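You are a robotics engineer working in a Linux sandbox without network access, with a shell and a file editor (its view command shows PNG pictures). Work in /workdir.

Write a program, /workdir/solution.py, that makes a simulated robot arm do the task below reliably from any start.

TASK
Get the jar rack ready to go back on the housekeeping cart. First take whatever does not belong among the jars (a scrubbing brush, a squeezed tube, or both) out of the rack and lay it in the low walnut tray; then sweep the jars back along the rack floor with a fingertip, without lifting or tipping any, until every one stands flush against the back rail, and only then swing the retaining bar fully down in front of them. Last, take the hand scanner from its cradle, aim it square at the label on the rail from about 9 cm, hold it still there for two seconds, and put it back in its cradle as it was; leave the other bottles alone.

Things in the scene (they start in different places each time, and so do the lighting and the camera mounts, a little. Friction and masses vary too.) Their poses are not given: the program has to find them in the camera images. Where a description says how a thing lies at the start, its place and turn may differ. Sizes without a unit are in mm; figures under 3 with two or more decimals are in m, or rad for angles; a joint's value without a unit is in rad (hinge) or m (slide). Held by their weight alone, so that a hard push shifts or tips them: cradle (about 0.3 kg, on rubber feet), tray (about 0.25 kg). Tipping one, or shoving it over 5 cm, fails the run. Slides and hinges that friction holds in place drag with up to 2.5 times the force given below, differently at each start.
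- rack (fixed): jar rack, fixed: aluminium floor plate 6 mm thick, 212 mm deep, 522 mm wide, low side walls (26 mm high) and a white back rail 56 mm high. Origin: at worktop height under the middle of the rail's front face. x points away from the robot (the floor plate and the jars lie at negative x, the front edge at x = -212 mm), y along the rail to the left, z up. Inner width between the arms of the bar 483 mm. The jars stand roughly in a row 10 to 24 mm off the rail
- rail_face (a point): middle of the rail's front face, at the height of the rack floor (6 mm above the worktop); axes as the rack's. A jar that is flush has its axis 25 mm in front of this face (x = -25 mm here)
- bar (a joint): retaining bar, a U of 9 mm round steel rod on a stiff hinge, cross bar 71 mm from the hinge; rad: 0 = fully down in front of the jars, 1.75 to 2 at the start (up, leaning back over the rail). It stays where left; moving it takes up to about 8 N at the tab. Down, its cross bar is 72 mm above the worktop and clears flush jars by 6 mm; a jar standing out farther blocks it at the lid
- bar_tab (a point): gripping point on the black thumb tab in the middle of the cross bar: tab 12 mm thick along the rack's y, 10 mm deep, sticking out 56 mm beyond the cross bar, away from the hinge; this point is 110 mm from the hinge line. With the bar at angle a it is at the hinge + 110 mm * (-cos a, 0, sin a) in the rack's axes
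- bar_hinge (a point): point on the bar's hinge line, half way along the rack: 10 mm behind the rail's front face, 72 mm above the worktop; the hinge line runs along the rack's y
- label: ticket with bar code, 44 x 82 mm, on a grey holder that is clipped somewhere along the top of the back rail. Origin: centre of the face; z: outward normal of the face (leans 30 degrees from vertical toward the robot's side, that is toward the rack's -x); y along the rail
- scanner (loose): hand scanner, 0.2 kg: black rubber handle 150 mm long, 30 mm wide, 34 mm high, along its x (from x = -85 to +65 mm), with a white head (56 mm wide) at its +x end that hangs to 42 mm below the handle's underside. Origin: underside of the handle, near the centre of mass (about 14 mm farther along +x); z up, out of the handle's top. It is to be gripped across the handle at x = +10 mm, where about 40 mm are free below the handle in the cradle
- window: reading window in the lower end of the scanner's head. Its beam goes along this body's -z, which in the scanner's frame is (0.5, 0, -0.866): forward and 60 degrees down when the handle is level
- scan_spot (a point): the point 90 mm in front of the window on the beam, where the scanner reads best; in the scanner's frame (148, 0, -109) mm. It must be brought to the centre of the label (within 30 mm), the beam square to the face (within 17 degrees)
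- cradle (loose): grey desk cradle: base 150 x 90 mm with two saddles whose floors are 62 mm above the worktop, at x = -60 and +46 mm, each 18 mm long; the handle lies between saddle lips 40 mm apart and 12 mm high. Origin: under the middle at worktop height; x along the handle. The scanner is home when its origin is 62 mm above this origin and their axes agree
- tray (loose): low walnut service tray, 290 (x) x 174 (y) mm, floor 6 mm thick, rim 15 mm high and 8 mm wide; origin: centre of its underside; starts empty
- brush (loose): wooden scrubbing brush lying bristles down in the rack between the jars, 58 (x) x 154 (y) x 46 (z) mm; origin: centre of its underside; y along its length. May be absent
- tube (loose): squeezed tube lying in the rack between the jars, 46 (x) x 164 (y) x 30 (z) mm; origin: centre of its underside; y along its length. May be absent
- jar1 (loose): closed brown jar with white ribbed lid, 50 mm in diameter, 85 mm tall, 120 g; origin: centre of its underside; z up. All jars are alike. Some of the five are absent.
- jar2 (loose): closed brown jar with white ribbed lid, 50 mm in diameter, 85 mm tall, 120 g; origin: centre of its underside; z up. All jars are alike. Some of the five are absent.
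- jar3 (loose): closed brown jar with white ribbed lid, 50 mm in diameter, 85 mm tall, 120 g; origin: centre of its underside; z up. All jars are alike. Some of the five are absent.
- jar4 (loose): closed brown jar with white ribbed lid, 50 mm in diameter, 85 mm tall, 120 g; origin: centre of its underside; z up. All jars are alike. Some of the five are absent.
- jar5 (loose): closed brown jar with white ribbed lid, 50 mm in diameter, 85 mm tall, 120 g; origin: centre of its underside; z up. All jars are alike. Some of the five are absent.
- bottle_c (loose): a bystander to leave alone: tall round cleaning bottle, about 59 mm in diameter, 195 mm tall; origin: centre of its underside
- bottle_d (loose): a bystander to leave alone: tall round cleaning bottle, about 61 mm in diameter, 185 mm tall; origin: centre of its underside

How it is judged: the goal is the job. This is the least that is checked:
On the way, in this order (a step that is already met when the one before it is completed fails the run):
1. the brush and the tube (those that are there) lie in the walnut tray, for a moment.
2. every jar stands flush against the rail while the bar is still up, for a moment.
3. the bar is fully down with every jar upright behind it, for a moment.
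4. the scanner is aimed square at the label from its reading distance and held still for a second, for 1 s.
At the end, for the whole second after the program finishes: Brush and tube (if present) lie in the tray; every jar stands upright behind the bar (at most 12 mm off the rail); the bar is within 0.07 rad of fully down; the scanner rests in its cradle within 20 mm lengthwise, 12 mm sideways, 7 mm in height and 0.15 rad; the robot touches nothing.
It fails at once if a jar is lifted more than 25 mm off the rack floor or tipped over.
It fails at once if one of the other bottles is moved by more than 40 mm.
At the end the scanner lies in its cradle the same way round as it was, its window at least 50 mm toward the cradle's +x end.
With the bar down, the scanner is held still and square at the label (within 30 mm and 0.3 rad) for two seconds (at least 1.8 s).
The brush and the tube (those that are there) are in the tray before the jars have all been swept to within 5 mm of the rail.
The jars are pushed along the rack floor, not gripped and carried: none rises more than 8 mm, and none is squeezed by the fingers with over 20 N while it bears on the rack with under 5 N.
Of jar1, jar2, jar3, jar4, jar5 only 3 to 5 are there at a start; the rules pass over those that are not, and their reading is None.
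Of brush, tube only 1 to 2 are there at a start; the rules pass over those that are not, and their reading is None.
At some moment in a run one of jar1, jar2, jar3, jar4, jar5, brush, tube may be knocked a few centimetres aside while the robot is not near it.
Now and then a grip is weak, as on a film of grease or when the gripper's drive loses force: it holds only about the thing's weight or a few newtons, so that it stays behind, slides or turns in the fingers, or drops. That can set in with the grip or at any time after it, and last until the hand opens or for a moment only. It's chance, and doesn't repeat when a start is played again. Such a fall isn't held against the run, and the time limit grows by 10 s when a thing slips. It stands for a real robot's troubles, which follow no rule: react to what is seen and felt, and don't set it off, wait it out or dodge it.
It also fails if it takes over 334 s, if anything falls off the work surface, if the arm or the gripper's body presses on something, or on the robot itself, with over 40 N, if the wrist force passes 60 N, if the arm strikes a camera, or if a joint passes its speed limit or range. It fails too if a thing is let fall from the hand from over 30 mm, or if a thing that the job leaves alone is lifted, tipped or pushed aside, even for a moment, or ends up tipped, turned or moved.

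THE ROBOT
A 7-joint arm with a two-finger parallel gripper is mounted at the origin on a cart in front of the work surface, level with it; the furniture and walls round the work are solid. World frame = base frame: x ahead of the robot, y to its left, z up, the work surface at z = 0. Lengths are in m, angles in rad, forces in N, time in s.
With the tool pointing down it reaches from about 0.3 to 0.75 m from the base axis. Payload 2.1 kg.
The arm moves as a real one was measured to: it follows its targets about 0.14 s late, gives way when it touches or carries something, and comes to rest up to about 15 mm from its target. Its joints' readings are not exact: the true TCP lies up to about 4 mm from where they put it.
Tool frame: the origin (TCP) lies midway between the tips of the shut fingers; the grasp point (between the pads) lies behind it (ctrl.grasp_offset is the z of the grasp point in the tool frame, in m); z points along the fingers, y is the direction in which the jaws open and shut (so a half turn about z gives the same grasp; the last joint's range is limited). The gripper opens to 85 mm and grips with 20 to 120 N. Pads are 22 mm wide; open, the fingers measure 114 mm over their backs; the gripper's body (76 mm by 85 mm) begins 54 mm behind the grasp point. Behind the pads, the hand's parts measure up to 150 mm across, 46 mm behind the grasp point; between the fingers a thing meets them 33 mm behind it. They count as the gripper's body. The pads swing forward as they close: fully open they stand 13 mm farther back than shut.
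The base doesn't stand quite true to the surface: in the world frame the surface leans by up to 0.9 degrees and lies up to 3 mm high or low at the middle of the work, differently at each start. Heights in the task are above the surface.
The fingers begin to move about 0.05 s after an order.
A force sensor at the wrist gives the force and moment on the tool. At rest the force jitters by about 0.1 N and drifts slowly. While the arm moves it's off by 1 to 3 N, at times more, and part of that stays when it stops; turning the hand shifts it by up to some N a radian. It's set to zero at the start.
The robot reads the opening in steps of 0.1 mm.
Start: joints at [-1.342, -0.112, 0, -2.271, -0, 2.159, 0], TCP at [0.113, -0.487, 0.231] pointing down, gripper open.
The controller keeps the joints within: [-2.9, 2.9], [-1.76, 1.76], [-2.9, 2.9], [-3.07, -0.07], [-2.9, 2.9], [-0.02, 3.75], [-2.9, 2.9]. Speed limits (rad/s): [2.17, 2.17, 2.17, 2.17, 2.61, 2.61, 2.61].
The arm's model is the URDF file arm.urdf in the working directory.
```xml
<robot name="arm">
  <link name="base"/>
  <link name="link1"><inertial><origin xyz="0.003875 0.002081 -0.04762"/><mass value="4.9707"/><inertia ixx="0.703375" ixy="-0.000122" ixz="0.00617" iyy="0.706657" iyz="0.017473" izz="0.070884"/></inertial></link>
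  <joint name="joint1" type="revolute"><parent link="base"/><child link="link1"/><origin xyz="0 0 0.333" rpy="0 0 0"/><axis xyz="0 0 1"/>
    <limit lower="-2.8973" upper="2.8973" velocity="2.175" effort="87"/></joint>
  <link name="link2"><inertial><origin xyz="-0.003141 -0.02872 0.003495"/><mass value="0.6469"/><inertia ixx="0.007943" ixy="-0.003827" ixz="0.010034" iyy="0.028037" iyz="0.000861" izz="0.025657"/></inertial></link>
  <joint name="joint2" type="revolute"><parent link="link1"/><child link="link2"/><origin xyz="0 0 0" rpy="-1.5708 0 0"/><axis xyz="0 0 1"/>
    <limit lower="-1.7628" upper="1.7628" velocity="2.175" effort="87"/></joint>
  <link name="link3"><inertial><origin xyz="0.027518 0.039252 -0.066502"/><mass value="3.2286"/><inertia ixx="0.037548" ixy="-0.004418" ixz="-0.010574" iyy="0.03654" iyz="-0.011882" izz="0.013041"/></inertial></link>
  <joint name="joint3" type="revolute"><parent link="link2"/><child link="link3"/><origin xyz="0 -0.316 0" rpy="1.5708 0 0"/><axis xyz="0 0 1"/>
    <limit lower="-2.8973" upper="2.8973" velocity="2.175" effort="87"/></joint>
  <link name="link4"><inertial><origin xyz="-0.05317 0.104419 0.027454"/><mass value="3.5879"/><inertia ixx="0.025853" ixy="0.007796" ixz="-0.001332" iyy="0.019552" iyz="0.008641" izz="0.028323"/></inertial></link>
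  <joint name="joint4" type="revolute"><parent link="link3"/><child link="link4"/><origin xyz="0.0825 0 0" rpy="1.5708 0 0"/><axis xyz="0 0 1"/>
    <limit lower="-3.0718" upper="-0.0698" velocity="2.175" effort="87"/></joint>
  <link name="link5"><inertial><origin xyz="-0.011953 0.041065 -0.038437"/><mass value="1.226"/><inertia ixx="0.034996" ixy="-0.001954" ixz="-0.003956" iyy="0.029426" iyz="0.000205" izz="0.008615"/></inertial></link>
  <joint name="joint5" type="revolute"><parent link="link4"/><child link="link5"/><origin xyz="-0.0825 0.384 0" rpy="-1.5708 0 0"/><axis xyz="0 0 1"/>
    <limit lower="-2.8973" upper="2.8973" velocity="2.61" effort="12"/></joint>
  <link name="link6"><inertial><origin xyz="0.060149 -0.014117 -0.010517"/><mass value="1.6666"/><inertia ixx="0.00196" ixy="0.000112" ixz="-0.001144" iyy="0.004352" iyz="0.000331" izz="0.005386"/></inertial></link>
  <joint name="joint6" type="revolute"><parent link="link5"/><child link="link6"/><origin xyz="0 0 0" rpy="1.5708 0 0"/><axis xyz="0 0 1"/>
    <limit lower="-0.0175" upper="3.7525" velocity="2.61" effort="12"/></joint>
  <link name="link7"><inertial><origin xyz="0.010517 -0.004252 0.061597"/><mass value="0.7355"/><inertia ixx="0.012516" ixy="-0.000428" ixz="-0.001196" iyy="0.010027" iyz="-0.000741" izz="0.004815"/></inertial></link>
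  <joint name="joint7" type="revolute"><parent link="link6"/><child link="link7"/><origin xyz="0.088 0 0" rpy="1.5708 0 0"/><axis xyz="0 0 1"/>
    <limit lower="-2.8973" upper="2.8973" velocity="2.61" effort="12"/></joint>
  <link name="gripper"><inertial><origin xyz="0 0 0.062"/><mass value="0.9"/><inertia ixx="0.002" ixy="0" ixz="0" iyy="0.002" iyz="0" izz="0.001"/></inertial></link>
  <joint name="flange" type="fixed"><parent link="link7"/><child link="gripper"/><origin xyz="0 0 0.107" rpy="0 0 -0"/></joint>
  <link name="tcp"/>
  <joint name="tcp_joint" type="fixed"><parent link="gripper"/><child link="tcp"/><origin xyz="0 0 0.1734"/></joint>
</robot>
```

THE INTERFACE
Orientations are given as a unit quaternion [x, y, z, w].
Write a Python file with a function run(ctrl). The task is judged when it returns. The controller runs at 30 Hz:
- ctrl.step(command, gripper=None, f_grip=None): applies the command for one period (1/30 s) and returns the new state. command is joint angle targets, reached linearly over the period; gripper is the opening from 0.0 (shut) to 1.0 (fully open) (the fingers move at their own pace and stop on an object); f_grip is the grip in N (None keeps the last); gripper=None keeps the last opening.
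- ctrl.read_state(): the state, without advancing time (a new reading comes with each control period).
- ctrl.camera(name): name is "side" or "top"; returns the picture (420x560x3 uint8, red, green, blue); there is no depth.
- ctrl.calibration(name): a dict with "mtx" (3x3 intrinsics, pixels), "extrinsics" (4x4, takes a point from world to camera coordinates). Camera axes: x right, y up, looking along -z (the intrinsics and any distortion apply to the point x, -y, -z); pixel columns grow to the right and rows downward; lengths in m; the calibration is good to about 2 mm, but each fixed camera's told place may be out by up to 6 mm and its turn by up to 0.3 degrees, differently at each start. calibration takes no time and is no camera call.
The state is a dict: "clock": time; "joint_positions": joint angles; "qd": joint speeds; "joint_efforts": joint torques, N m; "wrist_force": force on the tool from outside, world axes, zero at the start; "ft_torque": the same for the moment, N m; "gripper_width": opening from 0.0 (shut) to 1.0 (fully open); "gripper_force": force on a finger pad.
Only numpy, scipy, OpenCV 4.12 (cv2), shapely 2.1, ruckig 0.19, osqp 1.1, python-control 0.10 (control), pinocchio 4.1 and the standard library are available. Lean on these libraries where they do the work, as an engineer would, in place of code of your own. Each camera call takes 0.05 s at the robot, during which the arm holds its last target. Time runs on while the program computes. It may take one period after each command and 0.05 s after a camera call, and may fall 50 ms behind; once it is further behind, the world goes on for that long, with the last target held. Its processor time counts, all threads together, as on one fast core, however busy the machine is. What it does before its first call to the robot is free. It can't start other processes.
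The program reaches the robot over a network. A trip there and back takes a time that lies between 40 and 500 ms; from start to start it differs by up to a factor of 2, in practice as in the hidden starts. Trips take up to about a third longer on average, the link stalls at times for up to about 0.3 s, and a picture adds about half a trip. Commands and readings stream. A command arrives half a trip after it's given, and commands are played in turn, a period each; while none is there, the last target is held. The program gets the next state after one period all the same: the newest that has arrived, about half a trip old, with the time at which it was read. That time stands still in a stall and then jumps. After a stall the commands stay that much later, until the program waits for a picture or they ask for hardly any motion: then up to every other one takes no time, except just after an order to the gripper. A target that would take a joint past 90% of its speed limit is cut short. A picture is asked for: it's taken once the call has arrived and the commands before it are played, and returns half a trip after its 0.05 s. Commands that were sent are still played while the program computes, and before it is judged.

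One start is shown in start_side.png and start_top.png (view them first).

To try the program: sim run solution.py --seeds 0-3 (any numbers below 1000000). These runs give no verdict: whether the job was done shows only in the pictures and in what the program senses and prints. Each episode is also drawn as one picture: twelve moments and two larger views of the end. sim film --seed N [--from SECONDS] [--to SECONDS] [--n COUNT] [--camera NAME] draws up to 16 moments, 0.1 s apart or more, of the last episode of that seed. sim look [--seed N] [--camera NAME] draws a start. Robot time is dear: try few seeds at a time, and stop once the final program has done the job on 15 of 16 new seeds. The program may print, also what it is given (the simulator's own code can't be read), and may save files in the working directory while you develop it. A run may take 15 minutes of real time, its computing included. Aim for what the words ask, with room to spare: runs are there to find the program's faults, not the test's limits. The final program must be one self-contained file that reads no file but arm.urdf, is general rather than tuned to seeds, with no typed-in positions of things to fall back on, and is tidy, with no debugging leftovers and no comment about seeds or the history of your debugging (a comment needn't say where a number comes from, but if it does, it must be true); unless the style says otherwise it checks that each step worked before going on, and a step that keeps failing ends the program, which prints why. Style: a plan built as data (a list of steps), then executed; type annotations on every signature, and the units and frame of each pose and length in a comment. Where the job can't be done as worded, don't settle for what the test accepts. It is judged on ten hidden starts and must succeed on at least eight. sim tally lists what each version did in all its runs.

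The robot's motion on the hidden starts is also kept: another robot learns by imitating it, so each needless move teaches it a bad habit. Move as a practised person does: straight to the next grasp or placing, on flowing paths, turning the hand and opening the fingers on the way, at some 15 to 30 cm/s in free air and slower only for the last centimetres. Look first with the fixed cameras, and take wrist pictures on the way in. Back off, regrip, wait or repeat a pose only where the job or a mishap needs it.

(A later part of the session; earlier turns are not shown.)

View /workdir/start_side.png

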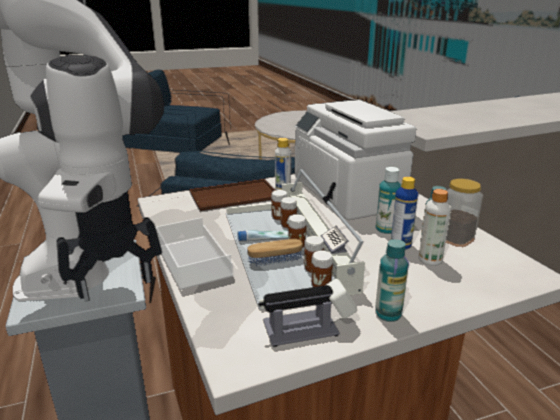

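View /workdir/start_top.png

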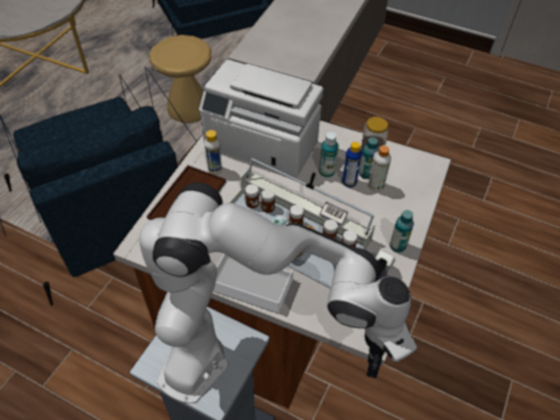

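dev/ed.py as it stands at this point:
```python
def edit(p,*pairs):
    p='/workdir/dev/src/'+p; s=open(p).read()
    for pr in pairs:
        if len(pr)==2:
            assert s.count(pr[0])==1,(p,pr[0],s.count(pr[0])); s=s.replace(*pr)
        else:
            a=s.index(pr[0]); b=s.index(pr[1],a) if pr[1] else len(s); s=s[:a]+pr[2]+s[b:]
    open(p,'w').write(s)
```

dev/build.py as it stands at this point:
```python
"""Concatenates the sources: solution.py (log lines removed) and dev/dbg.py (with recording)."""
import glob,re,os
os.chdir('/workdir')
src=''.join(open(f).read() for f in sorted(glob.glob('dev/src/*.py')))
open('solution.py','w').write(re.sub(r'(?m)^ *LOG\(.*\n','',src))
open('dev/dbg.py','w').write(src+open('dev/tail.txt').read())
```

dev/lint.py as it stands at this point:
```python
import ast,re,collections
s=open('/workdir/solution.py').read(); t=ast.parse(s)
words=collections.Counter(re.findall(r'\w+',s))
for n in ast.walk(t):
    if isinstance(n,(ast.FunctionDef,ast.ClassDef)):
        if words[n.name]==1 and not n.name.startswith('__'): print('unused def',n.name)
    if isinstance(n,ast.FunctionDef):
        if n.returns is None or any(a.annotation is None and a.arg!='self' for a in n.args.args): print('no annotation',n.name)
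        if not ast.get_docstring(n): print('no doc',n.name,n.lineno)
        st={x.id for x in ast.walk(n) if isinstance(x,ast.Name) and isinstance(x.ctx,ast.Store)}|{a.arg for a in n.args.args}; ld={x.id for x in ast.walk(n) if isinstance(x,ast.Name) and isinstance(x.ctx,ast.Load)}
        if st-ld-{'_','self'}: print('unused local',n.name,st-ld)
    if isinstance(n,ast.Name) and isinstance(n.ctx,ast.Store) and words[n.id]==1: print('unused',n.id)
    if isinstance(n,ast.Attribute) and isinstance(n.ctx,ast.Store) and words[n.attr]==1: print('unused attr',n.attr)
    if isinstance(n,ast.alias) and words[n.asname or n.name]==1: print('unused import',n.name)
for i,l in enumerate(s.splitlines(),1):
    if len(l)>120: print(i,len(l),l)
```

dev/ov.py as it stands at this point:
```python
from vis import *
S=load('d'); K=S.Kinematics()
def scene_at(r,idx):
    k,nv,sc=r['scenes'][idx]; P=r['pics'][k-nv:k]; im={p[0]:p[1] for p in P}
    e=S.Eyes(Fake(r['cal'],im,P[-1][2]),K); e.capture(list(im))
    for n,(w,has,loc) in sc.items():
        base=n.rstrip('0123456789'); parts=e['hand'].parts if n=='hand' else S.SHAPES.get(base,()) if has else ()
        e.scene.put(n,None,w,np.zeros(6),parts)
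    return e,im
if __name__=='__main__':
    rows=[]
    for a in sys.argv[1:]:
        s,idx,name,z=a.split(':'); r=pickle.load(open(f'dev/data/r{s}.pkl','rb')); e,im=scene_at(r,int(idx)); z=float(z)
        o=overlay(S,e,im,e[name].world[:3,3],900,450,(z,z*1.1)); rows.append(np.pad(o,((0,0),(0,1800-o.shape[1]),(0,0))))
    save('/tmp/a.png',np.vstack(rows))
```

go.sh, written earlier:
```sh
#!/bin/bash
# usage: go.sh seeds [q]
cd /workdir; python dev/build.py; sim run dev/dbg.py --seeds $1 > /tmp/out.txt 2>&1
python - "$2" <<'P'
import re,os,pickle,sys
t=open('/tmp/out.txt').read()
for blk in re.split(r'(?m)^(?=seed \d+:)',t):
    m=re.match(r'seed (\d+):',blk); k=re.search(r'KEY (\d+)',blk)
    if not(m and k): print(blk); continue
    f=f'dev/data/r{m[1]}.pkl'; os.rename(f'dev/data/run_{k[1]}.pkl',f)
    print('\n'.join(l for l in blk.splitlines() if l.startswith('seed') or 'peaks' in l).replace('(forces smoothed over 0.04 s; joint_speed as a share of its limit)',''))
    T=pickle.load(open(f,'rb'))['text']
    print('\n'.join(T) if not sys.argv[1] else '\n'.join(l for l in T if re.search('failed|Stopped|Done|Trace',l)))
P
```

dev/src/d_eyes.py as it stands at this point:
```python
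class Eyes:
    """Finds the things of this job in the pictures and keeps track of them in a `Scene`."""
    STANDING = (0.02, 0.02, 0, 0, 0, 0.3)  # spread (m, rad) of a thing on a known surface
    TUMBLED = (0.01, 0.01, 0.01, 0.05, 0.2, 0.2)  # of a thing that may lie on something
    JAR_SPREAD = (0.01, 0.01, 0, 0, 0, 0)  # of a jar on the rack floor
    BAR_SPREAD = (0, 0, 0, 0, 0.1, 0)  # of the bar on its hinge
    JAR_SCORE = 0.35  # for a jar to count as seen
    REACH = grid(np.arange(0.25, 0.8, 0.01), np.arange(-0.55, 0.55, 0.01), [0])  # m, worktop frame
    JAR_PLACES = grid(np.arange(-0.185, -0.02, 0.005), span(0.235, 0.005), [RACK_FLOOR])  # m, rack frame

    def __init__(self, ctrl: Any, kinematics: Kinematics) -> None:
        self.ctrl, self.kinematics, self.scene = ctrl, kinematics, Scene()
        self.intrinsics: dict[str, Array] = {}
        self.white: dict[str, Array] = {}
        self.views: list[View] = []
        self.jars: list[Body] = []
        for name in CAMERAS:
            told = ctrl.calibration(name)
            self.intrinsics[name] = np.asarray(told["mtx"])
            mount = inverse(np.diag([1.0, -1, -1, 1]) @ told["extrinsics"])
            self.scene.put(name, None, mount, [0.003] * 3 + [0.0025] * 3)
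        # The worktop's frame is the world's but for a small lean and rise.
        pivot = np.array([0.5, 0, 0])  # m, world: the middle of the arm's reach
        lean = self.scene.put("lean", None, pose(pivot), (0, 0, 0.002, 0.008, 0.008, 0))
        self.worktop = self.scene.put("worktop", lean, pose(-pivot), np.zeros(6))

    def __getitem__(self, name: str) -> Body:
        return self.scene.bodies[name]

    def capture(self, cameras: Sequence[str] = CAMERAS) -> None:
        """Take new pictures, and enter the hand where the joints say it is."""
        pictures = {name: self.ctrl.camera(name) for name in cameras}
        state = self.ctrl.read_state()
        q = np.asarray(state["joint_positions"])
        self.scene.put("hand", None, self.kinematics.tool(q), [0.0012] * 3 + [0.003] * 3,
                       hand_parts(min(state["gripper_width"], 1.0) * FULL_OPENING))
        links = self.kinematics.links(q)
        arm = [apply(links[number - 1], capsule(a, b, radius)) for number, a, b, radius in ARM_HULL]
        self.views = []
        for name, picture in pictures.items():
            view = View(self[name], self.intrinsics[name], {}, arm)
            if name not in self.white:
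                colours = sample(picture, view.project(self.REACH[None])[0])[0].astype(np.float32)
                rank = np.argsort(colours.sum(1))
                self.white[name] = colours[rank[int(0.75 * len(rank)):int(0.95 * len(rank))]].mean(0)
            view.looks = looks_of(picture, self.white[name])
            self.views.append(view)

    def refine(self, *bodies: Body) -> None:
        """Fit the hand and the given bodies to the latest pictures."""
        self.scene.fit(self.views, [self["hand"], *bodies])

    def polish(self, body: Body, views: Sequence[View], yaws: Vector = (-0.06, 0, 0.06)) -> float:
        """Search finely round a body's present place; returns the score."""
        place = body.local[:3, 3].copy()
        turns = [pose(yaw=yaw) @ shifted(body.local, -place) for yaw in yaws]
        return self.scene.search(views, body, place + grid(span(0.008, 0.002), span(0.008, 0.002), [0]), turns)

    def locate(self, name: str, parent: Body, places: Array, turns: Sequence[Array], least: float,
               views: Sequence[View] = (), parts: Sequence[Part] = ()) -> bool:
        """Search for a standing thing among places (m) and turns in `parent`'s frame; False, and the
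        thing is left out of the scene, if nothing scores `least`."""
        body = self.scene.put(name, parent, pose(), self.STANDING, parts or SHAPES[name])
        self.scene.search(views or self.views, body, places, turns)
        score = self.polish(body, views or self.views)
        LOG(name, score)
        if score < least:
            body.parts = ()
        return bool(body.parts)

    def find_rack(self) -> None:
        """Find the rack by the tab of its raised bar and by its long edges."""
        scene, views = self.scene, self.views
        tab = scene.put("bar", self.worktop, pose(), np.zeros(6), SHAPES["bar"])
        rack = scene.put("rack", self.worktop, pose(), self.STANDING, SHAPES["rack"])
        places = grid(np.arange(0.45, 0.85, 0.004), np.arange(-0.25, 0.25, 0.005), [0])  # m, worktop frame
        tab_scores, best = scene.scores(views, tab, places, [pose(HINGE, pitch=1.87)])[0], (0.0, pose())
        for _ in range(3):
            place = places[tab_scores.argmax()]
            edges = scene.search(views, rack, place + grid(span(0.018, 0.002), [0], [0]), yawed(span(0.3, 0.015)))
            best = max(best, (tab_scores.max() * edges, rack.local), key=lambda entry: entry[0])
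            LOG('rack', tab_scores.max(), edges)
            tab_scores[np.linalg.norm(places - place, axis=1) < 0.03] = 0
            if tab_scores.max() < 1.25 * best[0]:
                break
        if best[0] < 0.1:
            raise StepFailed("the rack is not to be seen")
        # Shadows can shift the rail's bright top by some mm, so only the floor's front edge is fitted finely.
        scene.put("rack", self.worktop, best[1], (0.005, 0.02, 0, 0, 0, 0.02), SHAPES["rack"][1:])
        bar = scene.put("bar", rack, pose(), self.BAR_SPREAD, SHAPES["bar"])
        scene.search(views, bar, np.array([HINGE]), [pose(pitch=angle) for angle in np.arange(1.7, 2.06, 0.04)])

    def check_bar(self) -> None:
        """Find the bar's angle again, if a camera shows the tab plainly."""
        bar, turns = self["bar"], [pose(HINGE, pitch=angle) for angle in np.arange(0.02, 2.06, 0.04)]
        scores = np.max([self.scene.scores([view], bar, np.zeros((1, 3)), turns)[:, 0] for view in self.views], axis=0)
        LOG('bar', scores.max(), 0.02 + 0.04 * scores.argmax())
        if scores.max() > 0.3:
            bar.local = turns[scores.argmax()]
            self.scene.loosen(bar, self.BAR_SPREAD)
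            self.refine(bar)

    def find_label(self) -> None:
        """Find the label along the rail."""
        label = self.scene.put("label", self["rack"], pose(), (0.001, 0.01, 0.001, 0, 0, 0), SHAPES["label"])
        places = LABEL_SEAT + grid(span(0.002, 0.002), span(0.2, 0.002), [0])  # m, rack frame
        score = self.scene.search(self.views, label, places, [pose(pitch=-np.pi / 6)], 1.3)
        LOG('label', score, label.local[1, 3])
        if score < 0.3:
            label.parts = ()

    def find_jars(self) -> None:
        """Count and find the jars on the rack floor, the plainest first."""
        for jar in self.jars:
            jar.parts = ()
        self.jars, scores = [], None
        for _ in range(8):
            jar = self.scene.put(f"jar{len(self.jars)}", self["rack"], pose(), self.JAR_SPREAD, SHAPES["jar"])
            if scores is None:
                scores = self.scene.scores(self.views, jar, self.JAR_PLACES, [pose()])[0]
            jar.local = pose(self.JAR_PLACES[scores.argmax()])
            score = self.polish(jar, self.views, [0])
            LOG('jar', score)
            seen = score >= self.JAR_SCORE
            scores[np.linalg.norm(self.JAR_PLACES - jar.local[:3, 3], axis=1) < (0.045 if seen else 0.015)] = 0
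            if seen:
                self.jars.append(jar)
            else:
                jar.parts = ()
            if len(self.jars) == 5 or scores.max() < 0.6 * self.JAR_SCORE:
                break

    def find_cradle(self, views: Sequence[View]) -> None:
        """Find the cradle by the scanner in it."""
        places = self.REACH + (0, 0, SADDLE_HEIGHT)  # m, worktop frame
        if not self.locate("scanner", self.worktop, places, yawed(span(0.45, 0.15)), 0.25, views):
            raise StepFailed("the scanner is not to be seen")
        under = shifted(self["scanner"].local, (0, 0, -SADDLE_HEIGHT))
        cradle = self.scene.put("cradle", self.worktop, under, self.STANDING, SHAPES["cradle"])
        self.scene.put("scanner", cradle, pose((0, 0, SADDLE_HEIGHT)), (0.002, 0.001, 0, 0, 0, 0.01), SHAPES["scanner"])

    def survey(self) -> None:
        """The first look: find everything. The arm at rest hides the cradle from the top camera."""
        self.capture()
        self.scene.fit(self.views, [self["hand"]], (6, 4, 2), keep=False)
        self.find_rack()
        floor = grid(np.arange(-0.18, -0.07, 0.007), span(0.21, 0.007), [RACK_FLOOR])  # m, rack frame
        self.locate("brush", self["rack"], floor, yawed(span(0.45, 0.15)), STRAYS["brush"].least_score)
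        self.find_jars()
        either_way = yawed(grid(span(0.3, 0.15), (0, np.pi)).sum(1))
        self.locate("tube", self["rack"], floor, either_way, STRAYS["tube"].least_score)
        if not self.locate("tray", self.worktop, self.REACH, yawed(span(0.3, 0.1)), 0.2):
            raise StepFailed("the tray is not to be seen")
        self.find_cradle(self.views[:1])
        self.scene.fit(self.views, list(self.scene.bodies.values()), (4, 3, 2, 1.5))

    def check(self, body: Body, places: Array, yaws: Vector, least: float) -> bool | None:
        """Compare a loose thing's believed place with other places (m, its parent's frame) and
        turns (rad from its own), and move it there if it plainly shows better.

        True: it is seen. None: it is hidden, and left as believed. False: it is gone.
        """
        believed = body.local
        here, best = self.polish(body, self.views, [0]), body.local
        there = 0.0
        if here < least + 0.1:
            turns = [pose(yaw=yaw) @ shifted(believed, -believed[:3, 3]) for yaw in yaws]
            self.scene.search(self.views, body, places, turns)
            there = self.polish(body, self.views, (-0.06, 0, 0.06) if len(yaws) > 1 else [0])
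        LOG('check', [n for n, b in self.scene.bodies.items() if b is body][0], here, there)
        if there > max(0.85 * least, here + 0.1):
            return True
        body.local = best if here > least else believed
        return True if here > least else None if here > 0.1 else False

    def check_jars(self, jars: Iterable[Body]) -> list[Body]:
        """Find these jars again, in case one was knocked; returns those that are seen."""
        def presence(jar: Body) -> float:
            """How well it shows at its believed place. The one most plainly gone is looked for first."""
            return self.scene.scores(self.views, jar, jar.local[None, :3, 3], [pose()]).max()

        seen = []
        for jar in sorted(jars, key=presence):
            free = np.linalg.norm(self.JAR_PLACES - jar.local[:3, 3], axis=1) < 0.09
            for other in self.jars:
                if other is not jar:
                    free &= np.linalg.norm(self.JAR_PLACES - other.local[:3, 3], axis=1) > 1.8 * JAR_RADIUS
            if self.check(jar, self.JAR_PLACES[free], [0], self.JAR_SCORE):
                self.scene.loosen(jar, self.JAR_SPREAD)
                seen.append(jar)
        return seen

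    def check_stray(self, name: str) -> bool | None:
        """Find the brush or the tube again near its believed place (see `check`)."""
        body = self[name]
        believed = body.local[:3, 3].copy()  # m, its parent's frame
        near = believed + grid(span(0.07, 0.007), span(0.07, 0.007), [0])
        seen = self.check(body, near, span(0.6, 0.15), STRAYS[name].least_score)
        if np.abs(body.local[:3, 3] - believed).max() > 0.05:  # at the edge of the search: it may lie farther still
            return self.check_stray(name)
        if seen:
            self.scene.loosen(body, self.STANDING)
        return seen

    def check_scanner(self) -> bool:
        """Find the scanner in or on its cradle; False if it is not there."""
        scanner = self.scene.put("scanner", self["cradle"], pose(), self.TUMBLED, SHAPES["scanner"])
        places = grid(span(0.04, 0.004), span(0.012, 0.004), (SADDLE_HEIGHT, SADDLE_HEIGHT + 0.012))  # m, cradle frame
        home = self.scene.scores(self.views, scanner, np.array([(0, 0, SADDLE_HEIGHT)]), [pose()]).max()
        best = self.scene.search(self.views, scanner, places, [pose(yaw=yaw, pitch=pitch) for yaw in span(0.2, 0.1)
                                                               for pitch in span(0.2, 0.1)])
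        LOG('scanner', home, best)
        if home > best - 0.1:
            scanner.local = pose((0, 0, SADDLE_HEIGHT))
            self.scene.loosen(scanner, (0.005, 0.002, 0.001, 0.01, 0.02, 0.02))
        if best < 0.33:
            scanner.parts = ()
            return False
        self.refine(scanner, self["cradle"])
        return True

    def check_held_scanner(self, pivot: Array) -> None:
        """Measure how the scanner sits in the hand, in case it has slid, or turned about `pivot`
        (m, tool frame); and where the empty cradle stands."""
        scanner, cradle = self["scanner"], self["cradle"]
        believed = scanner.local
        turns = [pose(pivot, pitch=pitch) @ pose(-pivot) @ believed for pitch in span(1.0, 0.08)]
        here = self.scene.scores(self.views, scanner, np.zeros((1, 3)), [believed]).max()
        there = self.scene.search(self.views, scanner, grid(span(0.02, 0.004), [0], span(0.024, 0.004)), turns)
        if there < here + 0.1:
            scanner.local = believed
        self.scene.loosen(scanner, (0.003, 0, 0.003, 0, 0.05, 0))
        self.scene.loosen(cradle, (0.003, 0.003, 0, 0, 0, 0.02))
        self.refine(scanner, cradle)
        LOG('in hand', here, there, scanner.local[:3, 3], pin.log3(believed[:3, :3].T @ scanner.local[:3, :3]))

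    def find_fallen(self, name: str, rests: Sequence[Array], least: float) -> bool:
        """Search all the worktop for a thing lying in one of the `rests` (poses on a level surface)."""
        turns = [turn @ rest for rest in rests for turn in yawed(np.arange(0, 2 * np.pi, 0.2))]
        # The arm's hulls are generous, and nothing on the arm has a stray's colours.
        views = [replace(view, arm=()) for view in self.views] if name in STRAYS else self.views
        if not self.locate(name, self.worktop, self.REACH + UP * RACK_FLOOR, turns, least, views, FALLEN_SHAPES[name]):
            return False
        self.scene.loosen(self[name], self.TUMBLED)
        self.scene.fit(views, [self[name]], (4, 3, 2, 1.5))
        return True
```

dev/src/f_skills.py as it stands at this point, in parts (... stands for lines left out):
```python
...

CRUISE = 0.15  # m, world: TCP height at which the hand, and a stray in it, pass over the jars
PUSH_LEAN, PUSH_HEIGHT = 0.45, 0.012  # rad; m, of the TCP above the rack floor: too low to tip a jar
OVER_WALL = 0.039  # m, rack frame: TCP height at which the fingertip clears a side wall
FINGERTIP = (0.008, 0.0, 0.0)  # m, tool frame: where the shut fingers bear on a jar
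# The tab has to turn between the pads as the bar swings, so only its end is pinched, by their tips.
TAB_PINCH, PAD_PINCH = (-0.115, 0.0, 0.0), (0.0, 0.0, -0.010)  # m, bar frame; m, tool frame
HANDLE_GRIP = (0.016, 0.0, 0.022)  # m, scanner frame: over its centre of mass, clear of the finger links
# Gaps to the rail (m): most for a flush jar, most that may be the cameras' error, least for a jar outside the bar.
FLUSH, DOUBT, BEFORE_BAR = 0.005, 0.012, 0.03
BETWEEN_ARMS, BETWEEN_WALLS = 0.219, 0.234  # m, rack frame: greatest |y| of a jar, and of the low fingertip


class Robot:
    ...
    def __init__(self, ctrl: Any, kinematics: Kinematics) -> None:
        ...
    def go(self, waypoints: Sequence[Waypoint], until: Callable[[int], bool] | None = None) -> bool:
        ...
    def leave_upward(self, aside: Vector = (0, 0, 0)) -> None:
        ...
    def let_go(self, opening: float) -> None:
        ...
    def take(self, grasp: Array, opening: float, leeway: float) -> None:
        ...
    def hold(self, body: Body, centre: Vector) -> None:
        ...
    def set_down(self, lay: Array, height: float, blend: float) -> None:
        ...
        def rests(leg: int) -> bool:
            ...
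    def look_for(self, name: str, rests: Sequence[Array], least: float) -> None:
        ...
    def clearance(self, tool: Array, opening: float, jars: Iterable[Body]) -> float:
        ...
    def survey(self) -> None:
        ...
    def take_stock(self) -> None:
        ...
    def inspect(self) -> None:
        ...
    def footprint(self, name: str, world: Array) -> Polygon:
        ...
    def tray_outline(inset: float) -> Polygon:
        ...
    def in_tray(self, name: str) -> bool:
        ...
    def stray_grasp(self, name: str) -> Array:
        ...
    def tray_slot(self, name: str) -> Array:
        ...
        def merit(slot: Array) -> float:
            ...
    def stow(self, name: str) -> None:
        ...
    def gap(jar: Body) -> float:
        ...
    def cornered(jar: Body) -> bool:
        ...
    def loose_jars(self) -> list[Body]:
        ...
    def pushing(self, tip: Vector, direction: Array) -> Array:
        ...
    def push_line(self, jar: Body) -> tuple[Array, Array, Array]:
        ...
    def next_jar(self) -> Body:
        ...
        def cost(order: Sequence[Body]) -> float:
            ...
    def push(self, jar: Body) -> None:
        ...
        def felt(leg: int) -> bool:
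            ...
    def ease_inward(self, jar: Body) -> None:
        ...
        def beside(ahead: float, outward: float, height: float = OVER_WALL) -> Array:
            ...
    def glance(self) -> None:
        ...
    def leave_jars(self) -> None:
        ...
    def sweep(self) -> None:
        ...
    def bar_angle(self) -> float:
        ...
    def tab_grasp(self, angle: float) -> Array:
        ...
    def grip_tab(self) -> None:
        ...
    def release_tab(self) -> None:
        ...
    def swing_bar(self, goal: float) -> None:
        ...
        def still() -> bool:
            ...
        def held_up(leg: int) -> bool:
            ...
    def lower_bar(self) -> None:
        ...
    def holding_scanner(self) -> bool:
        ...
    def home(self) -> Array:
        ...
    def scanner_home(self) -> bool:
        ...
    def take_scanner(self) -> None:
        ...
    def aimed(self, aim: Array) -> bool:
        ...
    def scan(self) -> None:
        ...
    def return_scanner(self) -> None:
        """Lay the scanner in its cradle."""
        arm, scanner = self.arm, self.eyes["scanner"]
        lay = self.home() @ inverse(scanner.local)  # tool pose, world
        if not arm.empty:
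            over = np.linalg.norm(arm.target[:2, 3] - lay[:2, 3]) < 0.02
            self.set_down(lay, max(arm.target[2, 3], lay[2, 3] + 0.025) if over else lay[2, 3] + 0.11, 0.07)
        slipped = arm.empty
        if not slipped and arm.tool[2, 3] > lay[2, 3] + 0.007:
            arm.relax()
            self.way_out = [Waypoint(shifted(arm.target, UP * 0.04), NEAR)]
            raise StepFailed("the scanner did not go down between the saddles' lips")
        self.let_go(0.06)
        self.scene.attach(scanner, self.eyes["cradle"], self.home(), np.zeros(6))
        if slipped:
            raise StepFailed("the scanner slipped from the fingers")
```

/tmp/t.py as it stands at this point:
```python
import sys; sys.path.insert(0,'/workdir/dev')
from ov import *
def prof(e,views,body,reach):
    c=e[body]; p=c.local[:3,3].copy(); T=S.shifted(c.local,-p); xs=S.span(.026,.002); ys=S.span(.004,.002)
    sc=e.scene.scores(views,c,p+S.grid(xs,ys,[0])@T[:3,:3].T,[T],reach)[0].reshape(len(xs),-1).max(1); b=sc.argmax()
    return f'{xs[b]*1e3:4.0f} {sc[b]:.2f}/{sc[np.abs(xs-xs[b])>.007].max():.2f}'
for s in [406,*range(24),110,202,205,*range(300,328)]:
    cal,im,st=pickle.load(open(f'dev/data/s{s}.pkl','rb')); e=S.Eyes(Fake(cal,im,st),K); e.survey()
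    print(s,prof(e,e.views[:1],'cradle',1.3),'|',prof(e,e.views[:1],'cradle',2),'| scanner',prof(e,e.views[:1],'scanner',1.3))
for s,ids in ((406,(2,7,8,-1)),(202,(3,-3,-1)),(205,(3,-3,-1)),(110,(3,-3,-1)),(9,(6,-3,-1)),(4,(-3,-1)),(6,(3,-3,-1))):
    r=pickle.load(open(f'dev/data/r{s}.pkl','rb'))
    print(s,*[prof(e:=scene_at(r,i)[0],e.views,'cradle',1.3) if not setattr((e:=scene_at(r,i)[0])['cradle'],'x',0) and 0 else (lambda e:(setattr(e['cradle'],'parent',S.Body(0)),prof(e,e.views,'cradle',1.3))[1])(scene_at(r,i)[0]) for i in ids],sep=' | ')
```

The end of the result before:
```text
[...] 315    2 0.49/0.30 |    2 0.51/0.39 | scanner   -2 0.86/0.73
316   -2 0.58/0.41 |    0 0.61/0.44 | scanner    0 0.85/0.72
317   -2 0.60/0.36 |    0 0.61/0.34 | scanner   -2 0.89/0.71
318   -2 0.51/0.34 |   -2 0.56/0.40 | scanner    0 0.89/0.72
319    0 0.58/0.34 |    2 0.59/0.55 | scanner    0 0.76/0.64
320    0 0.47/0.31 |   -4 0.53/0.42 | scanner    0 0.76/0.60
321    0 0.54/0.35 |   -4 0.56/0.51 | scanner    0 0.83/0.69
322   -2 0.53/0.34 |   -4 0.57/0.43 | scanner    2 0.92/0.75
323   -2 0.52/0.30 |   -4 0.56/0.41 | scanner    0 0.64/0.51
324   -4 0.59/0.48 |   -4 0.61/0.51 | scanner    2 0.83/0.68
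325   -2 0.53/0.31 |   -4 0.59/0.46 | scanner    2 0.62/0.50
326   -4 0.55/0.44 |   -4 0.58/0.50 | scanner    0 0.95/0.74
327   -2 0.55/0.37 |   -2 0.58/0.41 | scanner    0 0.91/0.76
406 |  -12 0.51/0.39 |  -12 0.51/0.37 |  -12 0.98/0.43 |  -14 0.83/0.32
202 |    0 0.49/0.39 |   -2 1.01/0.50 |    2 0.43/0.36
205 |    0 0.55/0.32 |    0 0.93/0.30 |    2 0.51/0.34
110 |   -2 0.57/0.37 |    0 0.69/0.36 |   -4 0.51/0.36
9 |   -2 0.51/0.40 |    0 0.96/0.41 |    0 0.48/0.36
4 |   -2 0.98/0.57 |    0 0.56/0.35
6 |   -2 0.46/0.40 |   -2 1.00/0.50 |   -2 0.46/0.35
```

```bash
cd /workdir/dev; python - <<'E'
from ed import edit
edit('d_eyes.py',
("    def locate(self",'''    def slide(self, body: Body, views: Sequence[View]) -> None:
        """Move a long thing along its length if it plainly shows better there: only its ends tell."""
        place = body.local[:3, 3].copy()
        turn = shifted(body.local, -place)
        offsets = grid(span(0.024, 0.002), span(0.004, 0.002), [0])  # m, its own frame
        scores = self.scene.scores(views, body, apply(body.local, offsets), [turn], 1.3)[0]
        if scores.max() > scores[offsets[:, 0] == 0].max() + 0.05:
            body.local = body.local @ pose(offsets[scores.argmax()])

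    def locate(self'''),
("""        under = shifted(self["scanner"].local""","""        self.slide(self["scanner"], views)
        under = shifted(self["scanner"].local"""),
("        self.scene.loosen(cradle, (0.003,","        self.slide(cradle, self.views)\n        self.scene.loosen(cradle, (0.003,"))
edit('f_skills.py',("HANDLE_GRIP = (0.016,","HANDLE_GRIP = (0.014,"))
E
cd ..; python - <<'E'
import numpy as np
print((np.linspace(-.024,.024,25)==0).sum())
E
sed -i 's/scores\[offsets\[:, 0\] == 0\]/scores[np.abs(offsets[:, 0]) < 0.001]/' dev/src/d_eyes.py; python dev/build.py; python dev/lint.py | grep -v 'no doc'; sed -i '/^for s,ids/,$d' /tmp/t.py; python /tmp/t.py | awk '{printf "%s:%s,%s ", $1,$2,$9}'; dev/go.sh 406 | cut -c1-500 | sed -n '1,4p;13,40p'
```

```text
1
unused def run
unused import annotations
406:0,0 0:0,2 1:-2,2 2:-2,0 3:2,-2 4:-2,2 5:0,2 6:-2,0 7:-4,-2 8:0,0 9:0,0 10:2,-2 11:0,0 12:0,-2 13:-4,2 14:-2,0 15:-4,2 16:-2,2 17:0,0 18:2,0 19:2,0 20:-18,2 21:0,0 22:-2,0 23:-2,-2 110:-2,2 202:0,-2 205:0,-2 300:-2,0 301:0,0 302:-2,-2 303:2,-2 304:-2,0 305:0,0 306:-2,2 307:0,0 308:-2,-2 309:0,0 310:-2,2 311:-2,-2 312:0,2 313:-2,-2 314:0,2 315:2,-2 316:-2,0 317:-2,-2 318:-2,0 319:0,0 320:0,0 321:0,0 322:-2,2 323:-2,0 324:-4,2 325:-2,2 326:-4,0 327:-2,0 
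seed 406: ran (39.17 s, 1.63 s of it while the program computed)
  peaks : {'wrist_N': 20.27, 'joint_speed': 0.46}
seed 406 drawn, picture: /workdir/pics/film_110_406.png
 25.4 s: take the scanner
 28.8 s: scan the label
        in hand 0.656 0.656 [-0.0147  0.      0.003 ] [-0.     -0.0029 -0.    ] | aim [-0.0024 -0.0031  0.0002] [-0.0033 -0.0016 -0.0002] | in hand 0.669 0.669 [-0.0147  0.      0.0025] [-0.     -0.0037 -0.    ] | aim [-0.0007 -0.0011  0.0019] [-0.0024 -0.0065  0.0018]
 33.3 s: put the scanner back
        laid [ 0.0011 -0.0011 -0.0056] [-1.6306  1.092   4.0319] 0.029
 36.3 s: look the job over
        check brush 0.040 1.020 | check jar0 0.197 0.201 | check jar2 0.472 0.000 | check jar1 0.525 0.000 | scanner 0.814 0.809
Done: rack cleared, jars flush, bar down, label scanned, scanner back in its cradle.
end
```

```bash
cd /workdir; cat > /tmp/t.py <<'E'
import sys; sys.path.insert(0,'/workdir/dev')
from ov import *
for s in (406,205,202,110,9,4,6):
    r=pickle.load(open(f'dev/data/r{s}.pkl','rb')); T={l.split('s: ')[1]:float(l.split()[0]) for l in r['text'] if ' s: ' in l}
    at=lambda t:[x for x in r['steps'] if x[3]['clock']<=t][-1]
    a=K.tool(at(T['scan the label'])[3]['joint_positions']); b=K.tool(at(T['look the job over']-.3)[3]['joint_positions']); aw=K.tool(at(T['scan the label'])[1])
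    print(s,'lay-take',((b-a)[:3,3]*1e3).round(1),'take err',((a-aw)[:3,3]*1e3).round(1),'cradle z',[round(x[2]['cradle'][0][2,3]*1e3,1) for x in r['scenes'][-5:]],'scanner end',(r['scenes'][-1][2]['scanner'][2][:3,3]*1e3).round(1))
    if s==406:
        for x in r['steps']:
            if 35.4<x[3]['clock']<36.3: print('   ',round(x[3]['clock'],2),((K.tool(x[3]['joint_positions'])-a)[:3,3]*1e3).round(1),np.round(x[3]['wrist_force'],1),round(x[3]['gripper_width']*85))
E
python /tmp/t.py
```

```text
406 lay-take [-0.5 -0.6  4.3] take err [0.7 0.3 0.4] cradle z [np.float64(-2.6), np.float64(-2.6), np.float64(-2.6), np.float64(-2.7), np.float64(-2.7)] scanner end [ 1.3  0.5 62.2]
    35.42 [-0.7  0.5 43.5] [ 0.1 -0.8 -2. ] 29
    35.46 [-0.7  0.4 37.8] [ 0.  -1.4 -2.9] 29
    35.49 [-0.7  0.3 32.4] [ 0.3  0.7 -2.2] 29
    35.53 [-0.7  0.3 26.4] [-0.2  0.4 -3.3] 29
    35.56 [-0.7  0.3 23.3] [ 0.5  0.3 -3.3] 29
    35.6 [-0.7  0.3 18.9] [ 0.3  0.9 -3.3] 29
    35.62 [-0.7  0.3 16.6] [-0.   0.5 -2.1] 29
    35.66 [-0.7  0.3 14.1] [-1.2 -0.1 -1.8] 29
    35.69 [-0.7  0.2 11.7] [-1.3 -0.4 -1.4] 29
    35.73 [-0.6  0.1  9.5] [-0.  -0.5 -2.4] 29
    35.76 [-0.6  0.   7.5] [-0.2 -0.6 -2.2] 29
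    35.8 [-0.5 -0.1  5.2] [-0.4 -0.6 -2.2] 29
    35.83 [-0.6 -0.2  4.2] [-6.4  3.6 11.9] 29
    35.86 [-0.7 -0.4  4.3] [-1.7  1.3  4. ] 29
    35.89 [-0.5 -0.6  4.4] [-1.1  1.1  2. ] 29
    35.92 [-0.5 -0.6  4.4] [-2.   1.8  3.8] 29
    35.96 [-0.5 -0.6  4.4] [-1.7  1.8  3.6] 29
    36.0 [-0.5 -0.6  4.3] [-2.1  2.   4.5] 29
    36.02 [-0.6 -0.6  4.3] [-2.2  2.3  5.2] 29
    36.06 [-0.5 -0.6  4.4] [-1.6  2.   3.7] 29
    36.09 [-0.4 -0.6  4.5] [-0.8 -0.5 -0.6] 29
    36.13 [-0.4 -0.6  4.5] [-0.8 -0.3 -0.6] 31
    36.16 [-0.5 -0.7  4.5] [-0.5 -0.5  0.3] 34
    36.19 [-0.5 -0.7  4.6] [-0.5 -0.5  0.2] 39
    36.23 [-0.5 -0.7  4.6] [-0.5 -0.4  0.3] 44
    36.26 [-0.5 -0.7  4.6] [-0.4 -0.5  0.2] 49
    36.29 [-0.5 -0.7  4.6] [-0.4 -0.5  0.2] 54
205 lay-take [ 1.4 -1.2  0.2] take err [ 0.4 -0.1  0.8] cradle z [np.float64(-4.0), np.float64(-4.1), np.float64(-4.1), np.float64(-4.4), np.float64(-4.5)] scanner end [-0.2 -1.2 61.9]
202 lay-take [ 1.2 -0.6  0.1] take err [1.  0.3 0.6] cradle z [np.float64(-4.8), np.float64(-5.2), np.float64(-5.3), np.float64(-5.5), np.float64(-5.5)] scanner end [ 1.8  0.2 62. ]
110 lay-take [-3.  -0.3  0.1] take err [0.9 0.5 0.7] cradle z [np.float64(-3.6), np.float64(-3.8), np.float64(-4.0), np.float64(-4.3), np.float64(-4.4)] scanner end [ 0.8 -1.6 61.9]
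9 lay-take [ 1.7  0.  -0. ] take err [0.7 0.5 0.6] cradle z [np.float64(0.2), np.float64(-0.1), np.float64(-0.2), np.float64(-0.3), np.float64(-0.4)] scanner end [ 1.2 -0.3 61.9]
4 lay-take [0.4 0.4 0.1] take err [ 1.1 -0.   1.2] cradle z [np.float64(2.3), np.float64(2.1), np.float64(2.0), np.float64(2.1), np.float64(2.0)] scanner end [ 2.2  0.8 62. ]
6 lay-take [ 1.1  0.7 -1.7] take err [0.4 0.  0.5] cradle z [np.float64(0.1), np.float64(0.4), np.float64(0.5), np.float64(0.2), np.float64(0.0)] scanner end [-0.  -0.6 61.9]
```

```bash
cd /workdir/dev; python - <<'E'
from ed import edit
edit('f_skills.py',("""        if not slipped and arm.tool[2, 3] > lay[2, 3] + 0.007:
""","""        if not slipped and arm.tool[2, 3] > lay[2, 3] + 0.014:  # stopped above the lips, not guided by them
"""))
E
cd ..; python dev/build.py; cat > /tmp/t.py <<'E'
import sys; sys.path.insert(0,'/workdir/dev')
from ov import *
def prof(e,name,hx,hy,yaws=(0,),reach=1.3):
    c=e[name]; p=c.local[:3,3].copy(); T=S.shifted(c.local,-p); G=S.grid(S.span(hx,.002),S.span(hy,.002),[0])
    sc=e.scene.scores(e.views,c,p+G,[S.pose(yaw=y)@T for y in yaws],reach); t,b=np.unravel_index(sc.argmax(),sc.shape); far=np.abs(G-G[b]).max(1)>.009
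    d=G[b,:2]*1e3; return f"{name} {d[0]:.0f},{d[1]:.0f},{yaws[t]:.2f} {sc.max():.2f}/{sc[:,far].max():.2f}"+(' <<<' if np.abs(d).max()>6 else '')
tiles=[]
for s in [406,*range(24),110,202,205,*range(300,328)]:
    cal,im,st=pickle.load(open(f'dev/data/s{s}.pkl','rb')); e=S.Eyes(Fake(cal,im,st),K); e.survey(); e.find_label(); b=e['bar'].local
    print(s,f'bar {np.arctan2(b[0,2],b[0,0]):.2f}',prof(e,'tray',.03,.03,(-.04,0,.04)),prof(e,'label',.002,.15),prof(e,'bar',.012,.012),*[prof(e,n,.024,.012,(-.05,0,.05)) for n in('tube','brush') if e[n].parts],sep=' | ')
E
python /tmp/t.py
```

```text
406 | bar 1.95 | tray 2,2,0.00 0.42/0.36 | label -2,0,0.00 0.83/0.43 | bar 0,0,0.00 0.89/0.56 | brush 0,2,-0.05 0.76/0.64
0 | bar 1.93 | tray 2,2,0.00 0.40/0.39 | label 0,0,0.00 0.79/0.33 | bar 2,2,0.00 0.72/0.57 | tube 2,4,0.00 0.65/0.58 | brush 4,4,0.00 0.77/0.69
1 | bar 1.96 | tray 0,2,0.00 0.42/0.36 | label 0,0,0.00 0.72/0.42 | bar 0,2,0.00 0.90/0.54 | brush 4,2,0.05 0.82/0.76
2 | bar 1.88 | tray 0,4,0.00 0.52/0.42 | label 0,0,0.00 0.72/0.49 | bar 0,2,0.00 0.81/0.50 | brush 4,2,0.00 0.70/0.63
3 | bar 1.93 | tray -4,2,-0.04 0.31/0.28 | label -2,-2,0.00 0.91/0.44 | bar 2,0,0.00 0.81/0.56 | tube 2,2,-0.05 0.63/0.49 | brush 4,6,0.00 0.73/0.69 <<<
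4 | bar 1.89 | tray 2,6,0.00 0.43/0.36 <<< | label 2,2,0.00 0.78/0.42 | bar 0,0,0.00 0.93/0.56 | tube 2,0,0.00 0.68/0.48 | brush 2,2,0.05 0.83/0.72
5 | bar 1.77 | tray -10,0,0.00 0.37/0.34 <<< | label -2,0,0.00 0.69/0.42 | bar 0,2,0.00 0.81/0.51 | tube 2,2,0.00 0.51/0.39 | brush 0,2,0.05 0.73/0.62
6 | bar 1.83 | tray 2,0,0.00 0.44/0.38 | label 0,0,0.00 0.61/0.32 | bar 0,0,0.00 0.79/0.58 | tube 2,2,0.00 0.64/0.47 | brush 0,4,0.00 0.77/0.69
7 | bar 1.94 | tray 2,8,0.00 0.33/0.29 <<< | label 0,0,0.00 0.88/0.37 | bar 0,2,0.00 0.89/0.47 | brush 4,2,0.00 0.71/0.64
8 | bar 1.84 | tray 2,4,0.00 0.71/0.55 | label 0,0,0.00 0.73/0.34 | bar 0,0,0.00 0.77/0.43 | tube 0,6,0.00 0.56/0.46 <<< | brush 0,0,0.00 0.76/0.62
9 | bar 1.96 | tray 4,8,0.04 0.40/0.37 <<< | label 0,0,0.00 0.66/0.37 | bar 0,0,0.00 0.78/0.46 | tube 2,4,0.00 0.65/0.53
10 | bar 1.86 | tray 2,12,0.00 0.42/0.40 <<< | label 0,0,0.00 0.74/0.29 | bar 0,0,0.00 0.70/0.44 | tube 2,2,0.00 0.68/0.43 | brush 2,2,0.00 0.81/0.66
11 | bar 1.78 | tray 2,2,0.00 0.51/0.43 | label 2,2,0.00 0.84/0.33 | bar 0,0,0.00 0.84/0.46 | tube 2,2,0.00 0.65/0.53 | brush 4,2,0.00 0.75/0.64
12 | bar 1.76 | tray 0,2,0.00 0.38/0.28 | label 0,2,0.00 0.82/0.35 | bar 0,2,0.00 0.87/0.52 | brush 4,2,-0.05 0.68/0.64
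13 | bar 1.76 | tray 2,0,0.00 0.36/0.34 | label 0,0,0.00 0.78/0.39 | bar -2,0,0.00 0.76/0.52 | tube 2,4,0.00 0.68/0.55 | brush 2,-2,0.05 0.87/0.77
14 | bar 1.92 | tray 0,2,0.00 0.41/0.33 | label 0,0,0.00 0.86/0.31 | bar 0,0,0.00 0.88/0.53 | tube 2,4,0.00 0.64/0.57 | brush 2,2,0.00 0.73/0.60
15 | bar 1.83 | tray 2,2,0.00 0.39/0.34 | label 2,0,0.00 0.72/0.36 | bar -2,0,0.00 0.69/0.42 | tube -2,2,0.05 0.61/0.44 | brush 0,2,0.00 0.71/0.58
16 | bar 1.95 | tray 2,6,0.00 0.42/0.39 <<< | label 2,0,0.00 0.83/0.44 | bar 0,0,0.00 0.74/0.54 | tube 0,2,-0.05 0.66/0.56
17 | bar 1.89 | tray 0,2,0.00 0.52/0.40 | label 0,0,0.00 0.70/0.34 | bar 0,0,0.00 0.86/0.57 | brush 2,-2,0.05 0.75/0.63
18 | bar 1.76 | tray 2,2,0.00 0.40/0.35 | label 0,0,0.00 0.73/0.37 | bar -2,0,0.00 0.89/0.51 | brush 4,4,0.00 0.74/0.64
19 | bar 1.86 | tray 0,2,0.00 0.36/0.31 | label 0,0,0.00 0.94/0.36 | bar 2,4,0.00 0.73/0.37 | tube 0,2,0.00 0.60/0.50
20 | bar 1.97 | tray 0,0,0.00 0.40/0.34 | label 0,0,0.00 0.93/0.41 | bar 0,0,0.00 0.75/0.49 | brush 2,0,0.05 0.76/0.70
21 | bar 1.79 | tray 2,8,0.00 0.42/0.38 <<< | label 0,0,0.00 0.66/0.38 | bar 2,4,0.00 0.74/0.55 | brush 0,0,-0.05 0.91/0.81
22 | bar 1.96 | tray 2,8,0.00 0.42/0.34 <<< | label 0,-2,0.00 0.88/0.33 | bar 0,0,0.00 0.64/0.33 | tube 0,6,0.00 0.61/0.52 <<< | brush 2,2,0.00 0.77/0.64
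23 | bar 1.81 | tray 2,6,0.00 0.41/0.38 <<< | label 2,0,0.00 0.68/0.41 | bar 0,0,0.00 0.90/0.56 | tube 0,2,0.00 0.65/0.51
110 | bar 1.92 | tray 4,4,0.00 0.42/0.41 | label 2,0,0.00 0.58/0.29 | bar 0,0,0.00 0.93/0.53 | tube 0,0,0.00 0.66/0.48 | brush 4,4,0.05 0.72/0.66
202 | bar 1.82 | tray 2,2,0.00 0.48/0.40 | label 0,0,0.00 0.77/0.41 | bar 0,0,0.00 0.88/0.57 | tube 0,2,0.05 0.71/0.56 | brush 0,0,0.00 0.82/0.72
205 | bar 1.77 | tray -4,0,0.00 0.41/0.35 | label 0,0,0.00 1.00/0.37 | bar 0,0,0.00 0.83/0.53 | tube 2,-2,-0.05 0.66/0.55 | brush 0,2,0.00 0.73/0.63
300 | bar 1.90 | tray 2,2,0.00 0.46/0.38 | label -2,0,0.00 0.67/0.35 | bar 2,4,0.00 0.52/0.32 | brush 0,-2,0.00 0.78/0.70
301 | bar 1.76 | tray 2,2,0.00 0.42/0.35 | label 0,0,0.00 0.77/0.36 | bar 0,2,0.00 0.88/0.55 | tube 0,2,0.00 0.67/0.52 | brush 0,2,-0.05 0.77/0.64
302 | bar 1.94 | tray 0,0,0.00 0.53/0.44 | label 0,0,0.00 0.73/0.34 | bar -2,0,0.00 0.84/0.56 | brush 2,0,0.05 0.79/0.67
303 | bar 1.80 | tray 2,4,-0.04 0.42/0.37 | label 2,0,0.00 0.50/0.28 | bar 0,2,0.00 0.87/0.48 | tube -2,2,0.00 0.61/0.45 | brush 0,4,0.00 0.69/0.59
304 | bar 1.75 | tray 0,4,0.00 0.42/0.38 | label 2,2,0.00 0.75/0.30 | bar 0,0,0.00 0.79/0.49 | brush 4,2,0.00 0.83/0.76
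305 | bar 1.88 | tray 2,2,0.00 0.42/0.39 | label 0,0,0.00 0.71/0.36 | bar 0,0,0.00 0.83/0.53 | tube 2,6,0.00 0.64/0.58 <<<
306 | bar 1.76 | tray 2,14,0.04 0.37/0.36 <<< | label 0,0,0.00 0.39/0.26 | bar 0,0,0.00 0.73/0.49 | tube 0,2,-0.05 0.62/0.48
307 | bar 1.95 | tray 0,2,0.00 0.42/0.39 | label 0,0,0.00 0.74/0.29 | bar 0,0,0.00 0.71/0.38 | tube 2,2,0.00 0.69/0.55 | brush 2,0,0.05 0.71/0.60
308 | bar 1.93 | tray 2,2,0.00 0.36/0.35 | label 0,0,0.00 0.76/0.48 | bar -2,0,0.00 0.79/0.54 | tube 2,4,0.00 0.65/0.58
309 | bar 1.82 | tray 2,4,0.00 0.44/0.39 | label 0,0,0.00 0.79/0.39 | bar 0,0,0.00 0.73/0.50 | tube 2,0,0.00 0.68/0.55
310 | bar 1.92 | tray 2,6,0.00 0.40/0.37 <<< | label 2,0,0.00 0.78/0.34 | bar 0,0,0.00 0.72/0.42 | brush 2,2,0.00 0.75/0.61
311 | bar 1.76 | tray 2,0,0.00 0.48/0.40 | label 0,0,0.00 0.61/0.43 | bar 0,0,0.00 0.76/0.49 | brush 4,4,0.00 0.75/0.65
312 | bar 1.84 | tray 4,2,0.00 0.44/0.41 | label 0,0,0.00 0.85/0.38 | bar -2,0,0.00 0.84/0.50 | tube -2,2,0.05 0.63/0.53
313 | bar 1.81 | tray 2,2,0.00 0.52/0.41 | label 2,0,0.00 0.68/0.42 | bar 0,0,0.00 0.82/0.51 | tube 0,4,0.00 0.63/0.56 | brush 2,0,0.00 0.73/0.59
314 | bar 1.81 | tray 2,4,0.00 0.36/0.36 | label 0,0,0.00 0.79/0.33 | bar 0,0,0.00 0.75/0.56 | tube 2,4,0.00 0.63/0.57
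315 | bar 1.79 | tray 2,4,0.00 0.42/0.38 | label 0,0,0.00 0.86/0.31 | bar 0,0,0.00 0.79/0.45 | tube -2,0,-0.05 0.67/0.47 | brush 0,2,-0.05 0.79/0.68
316 | bar 1.98 | tray 2,4,0.00 0.46/0.39 | label 2,2,0.00 0.79/0.32 | bar 0,0,0.00 0.90/0.63 | brush 2,2,0.05 0.65/0.53
317 | bar 1.82 | tray 2,0,0.00 0.51/0.44 | label 0,0,0.00 0.70/0.38 | bar 0,0,0.00 0.76/0.52 | tube 0,2,0.00 0.69/0.50
318 | bar 1.85 | tray 2,16,0.04 0.34/0.29 <<< | label 0,0,0.00 0.75/0.26 | bar 0,0,0.00 0.59/0.36 | tube 2,0,0.00 0.56/0.44 | brush 0,2,0.00 0.79/0.66
319 | bar 1.93 | tray 2,4,0.00 0.41/0.32 | label 0,0,0.00 0.69/0.33 | bar -2,0,0.00 0.82/0.59 | tube 0,2,-0.05 0.65/0.52
320 | bar 1.95 | tray 2,2,0.00 0.47/0.41 | label 2,0,0.00 0.67/0.38 | bar -2,0,0.00 0.78/0.46 | tube -2,2,0.00 0.63/0.47
321 | bar 1.79 | tray -2,2,0.00 0.35/0.31 | label 2,0,0.00 0.83/0.40 | bar 0,0,0.00 0.93/0.60 | tube -2,4,0.00 0.64/0.56
322 | bar 1.87 | tray 0,2,0.00 0.49/0.42 | label 0,0,0.00 0.68/0.31 | bar 0,0,0.00 0.71/0.52 | brush 2,0,0.05 0.70/0.58
323 | bar 1.99 | tray 2,2,0.00 0.41/0.33 | label 0,0,0.00 0.70/0.40 | bar 0,0,0.00 0.80/0.49 | brush 0,2,0.00 0.72/0.57
324 | bar 1.93 | tray 2,4,-0.04 0.33/0.30 | label 0,0,0.00 0.88/0.32 | bar 2,2,0.00 0.79/0.58 | tube 0,4,0.00 0.54/0.46 | brush 4,6,0.00 0.75/0.73 <<<
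325 | bar 1.85 | tray 2,4,0.00 0.44/0.38 | label -2,0,0.00 0.62/0.37 | bar 0,0,0.00 0.79/0.49 | tube 2,4,0.00 0.62/0.54 | brush 2,2,0.00 0.66/0.56
326 | bar 1.84 | tray 0,2,0.00 0.44/0.44 | label 0,0,0.00 0.88/0.40 | bar 2,2,0.00 0.84/0.57 | tube 0,4,0.05 0.64/0.60
327 | bar 1.92 | tray 2,2,0.00 0.47/0.43 | label 2,2,0.00 0.74/0.48 | bar 2,2,0.00 0.90/0.53 | tube 0,2,0.05 0.71/0.55 | brush 0,2,0.00 0.79/0.67
```

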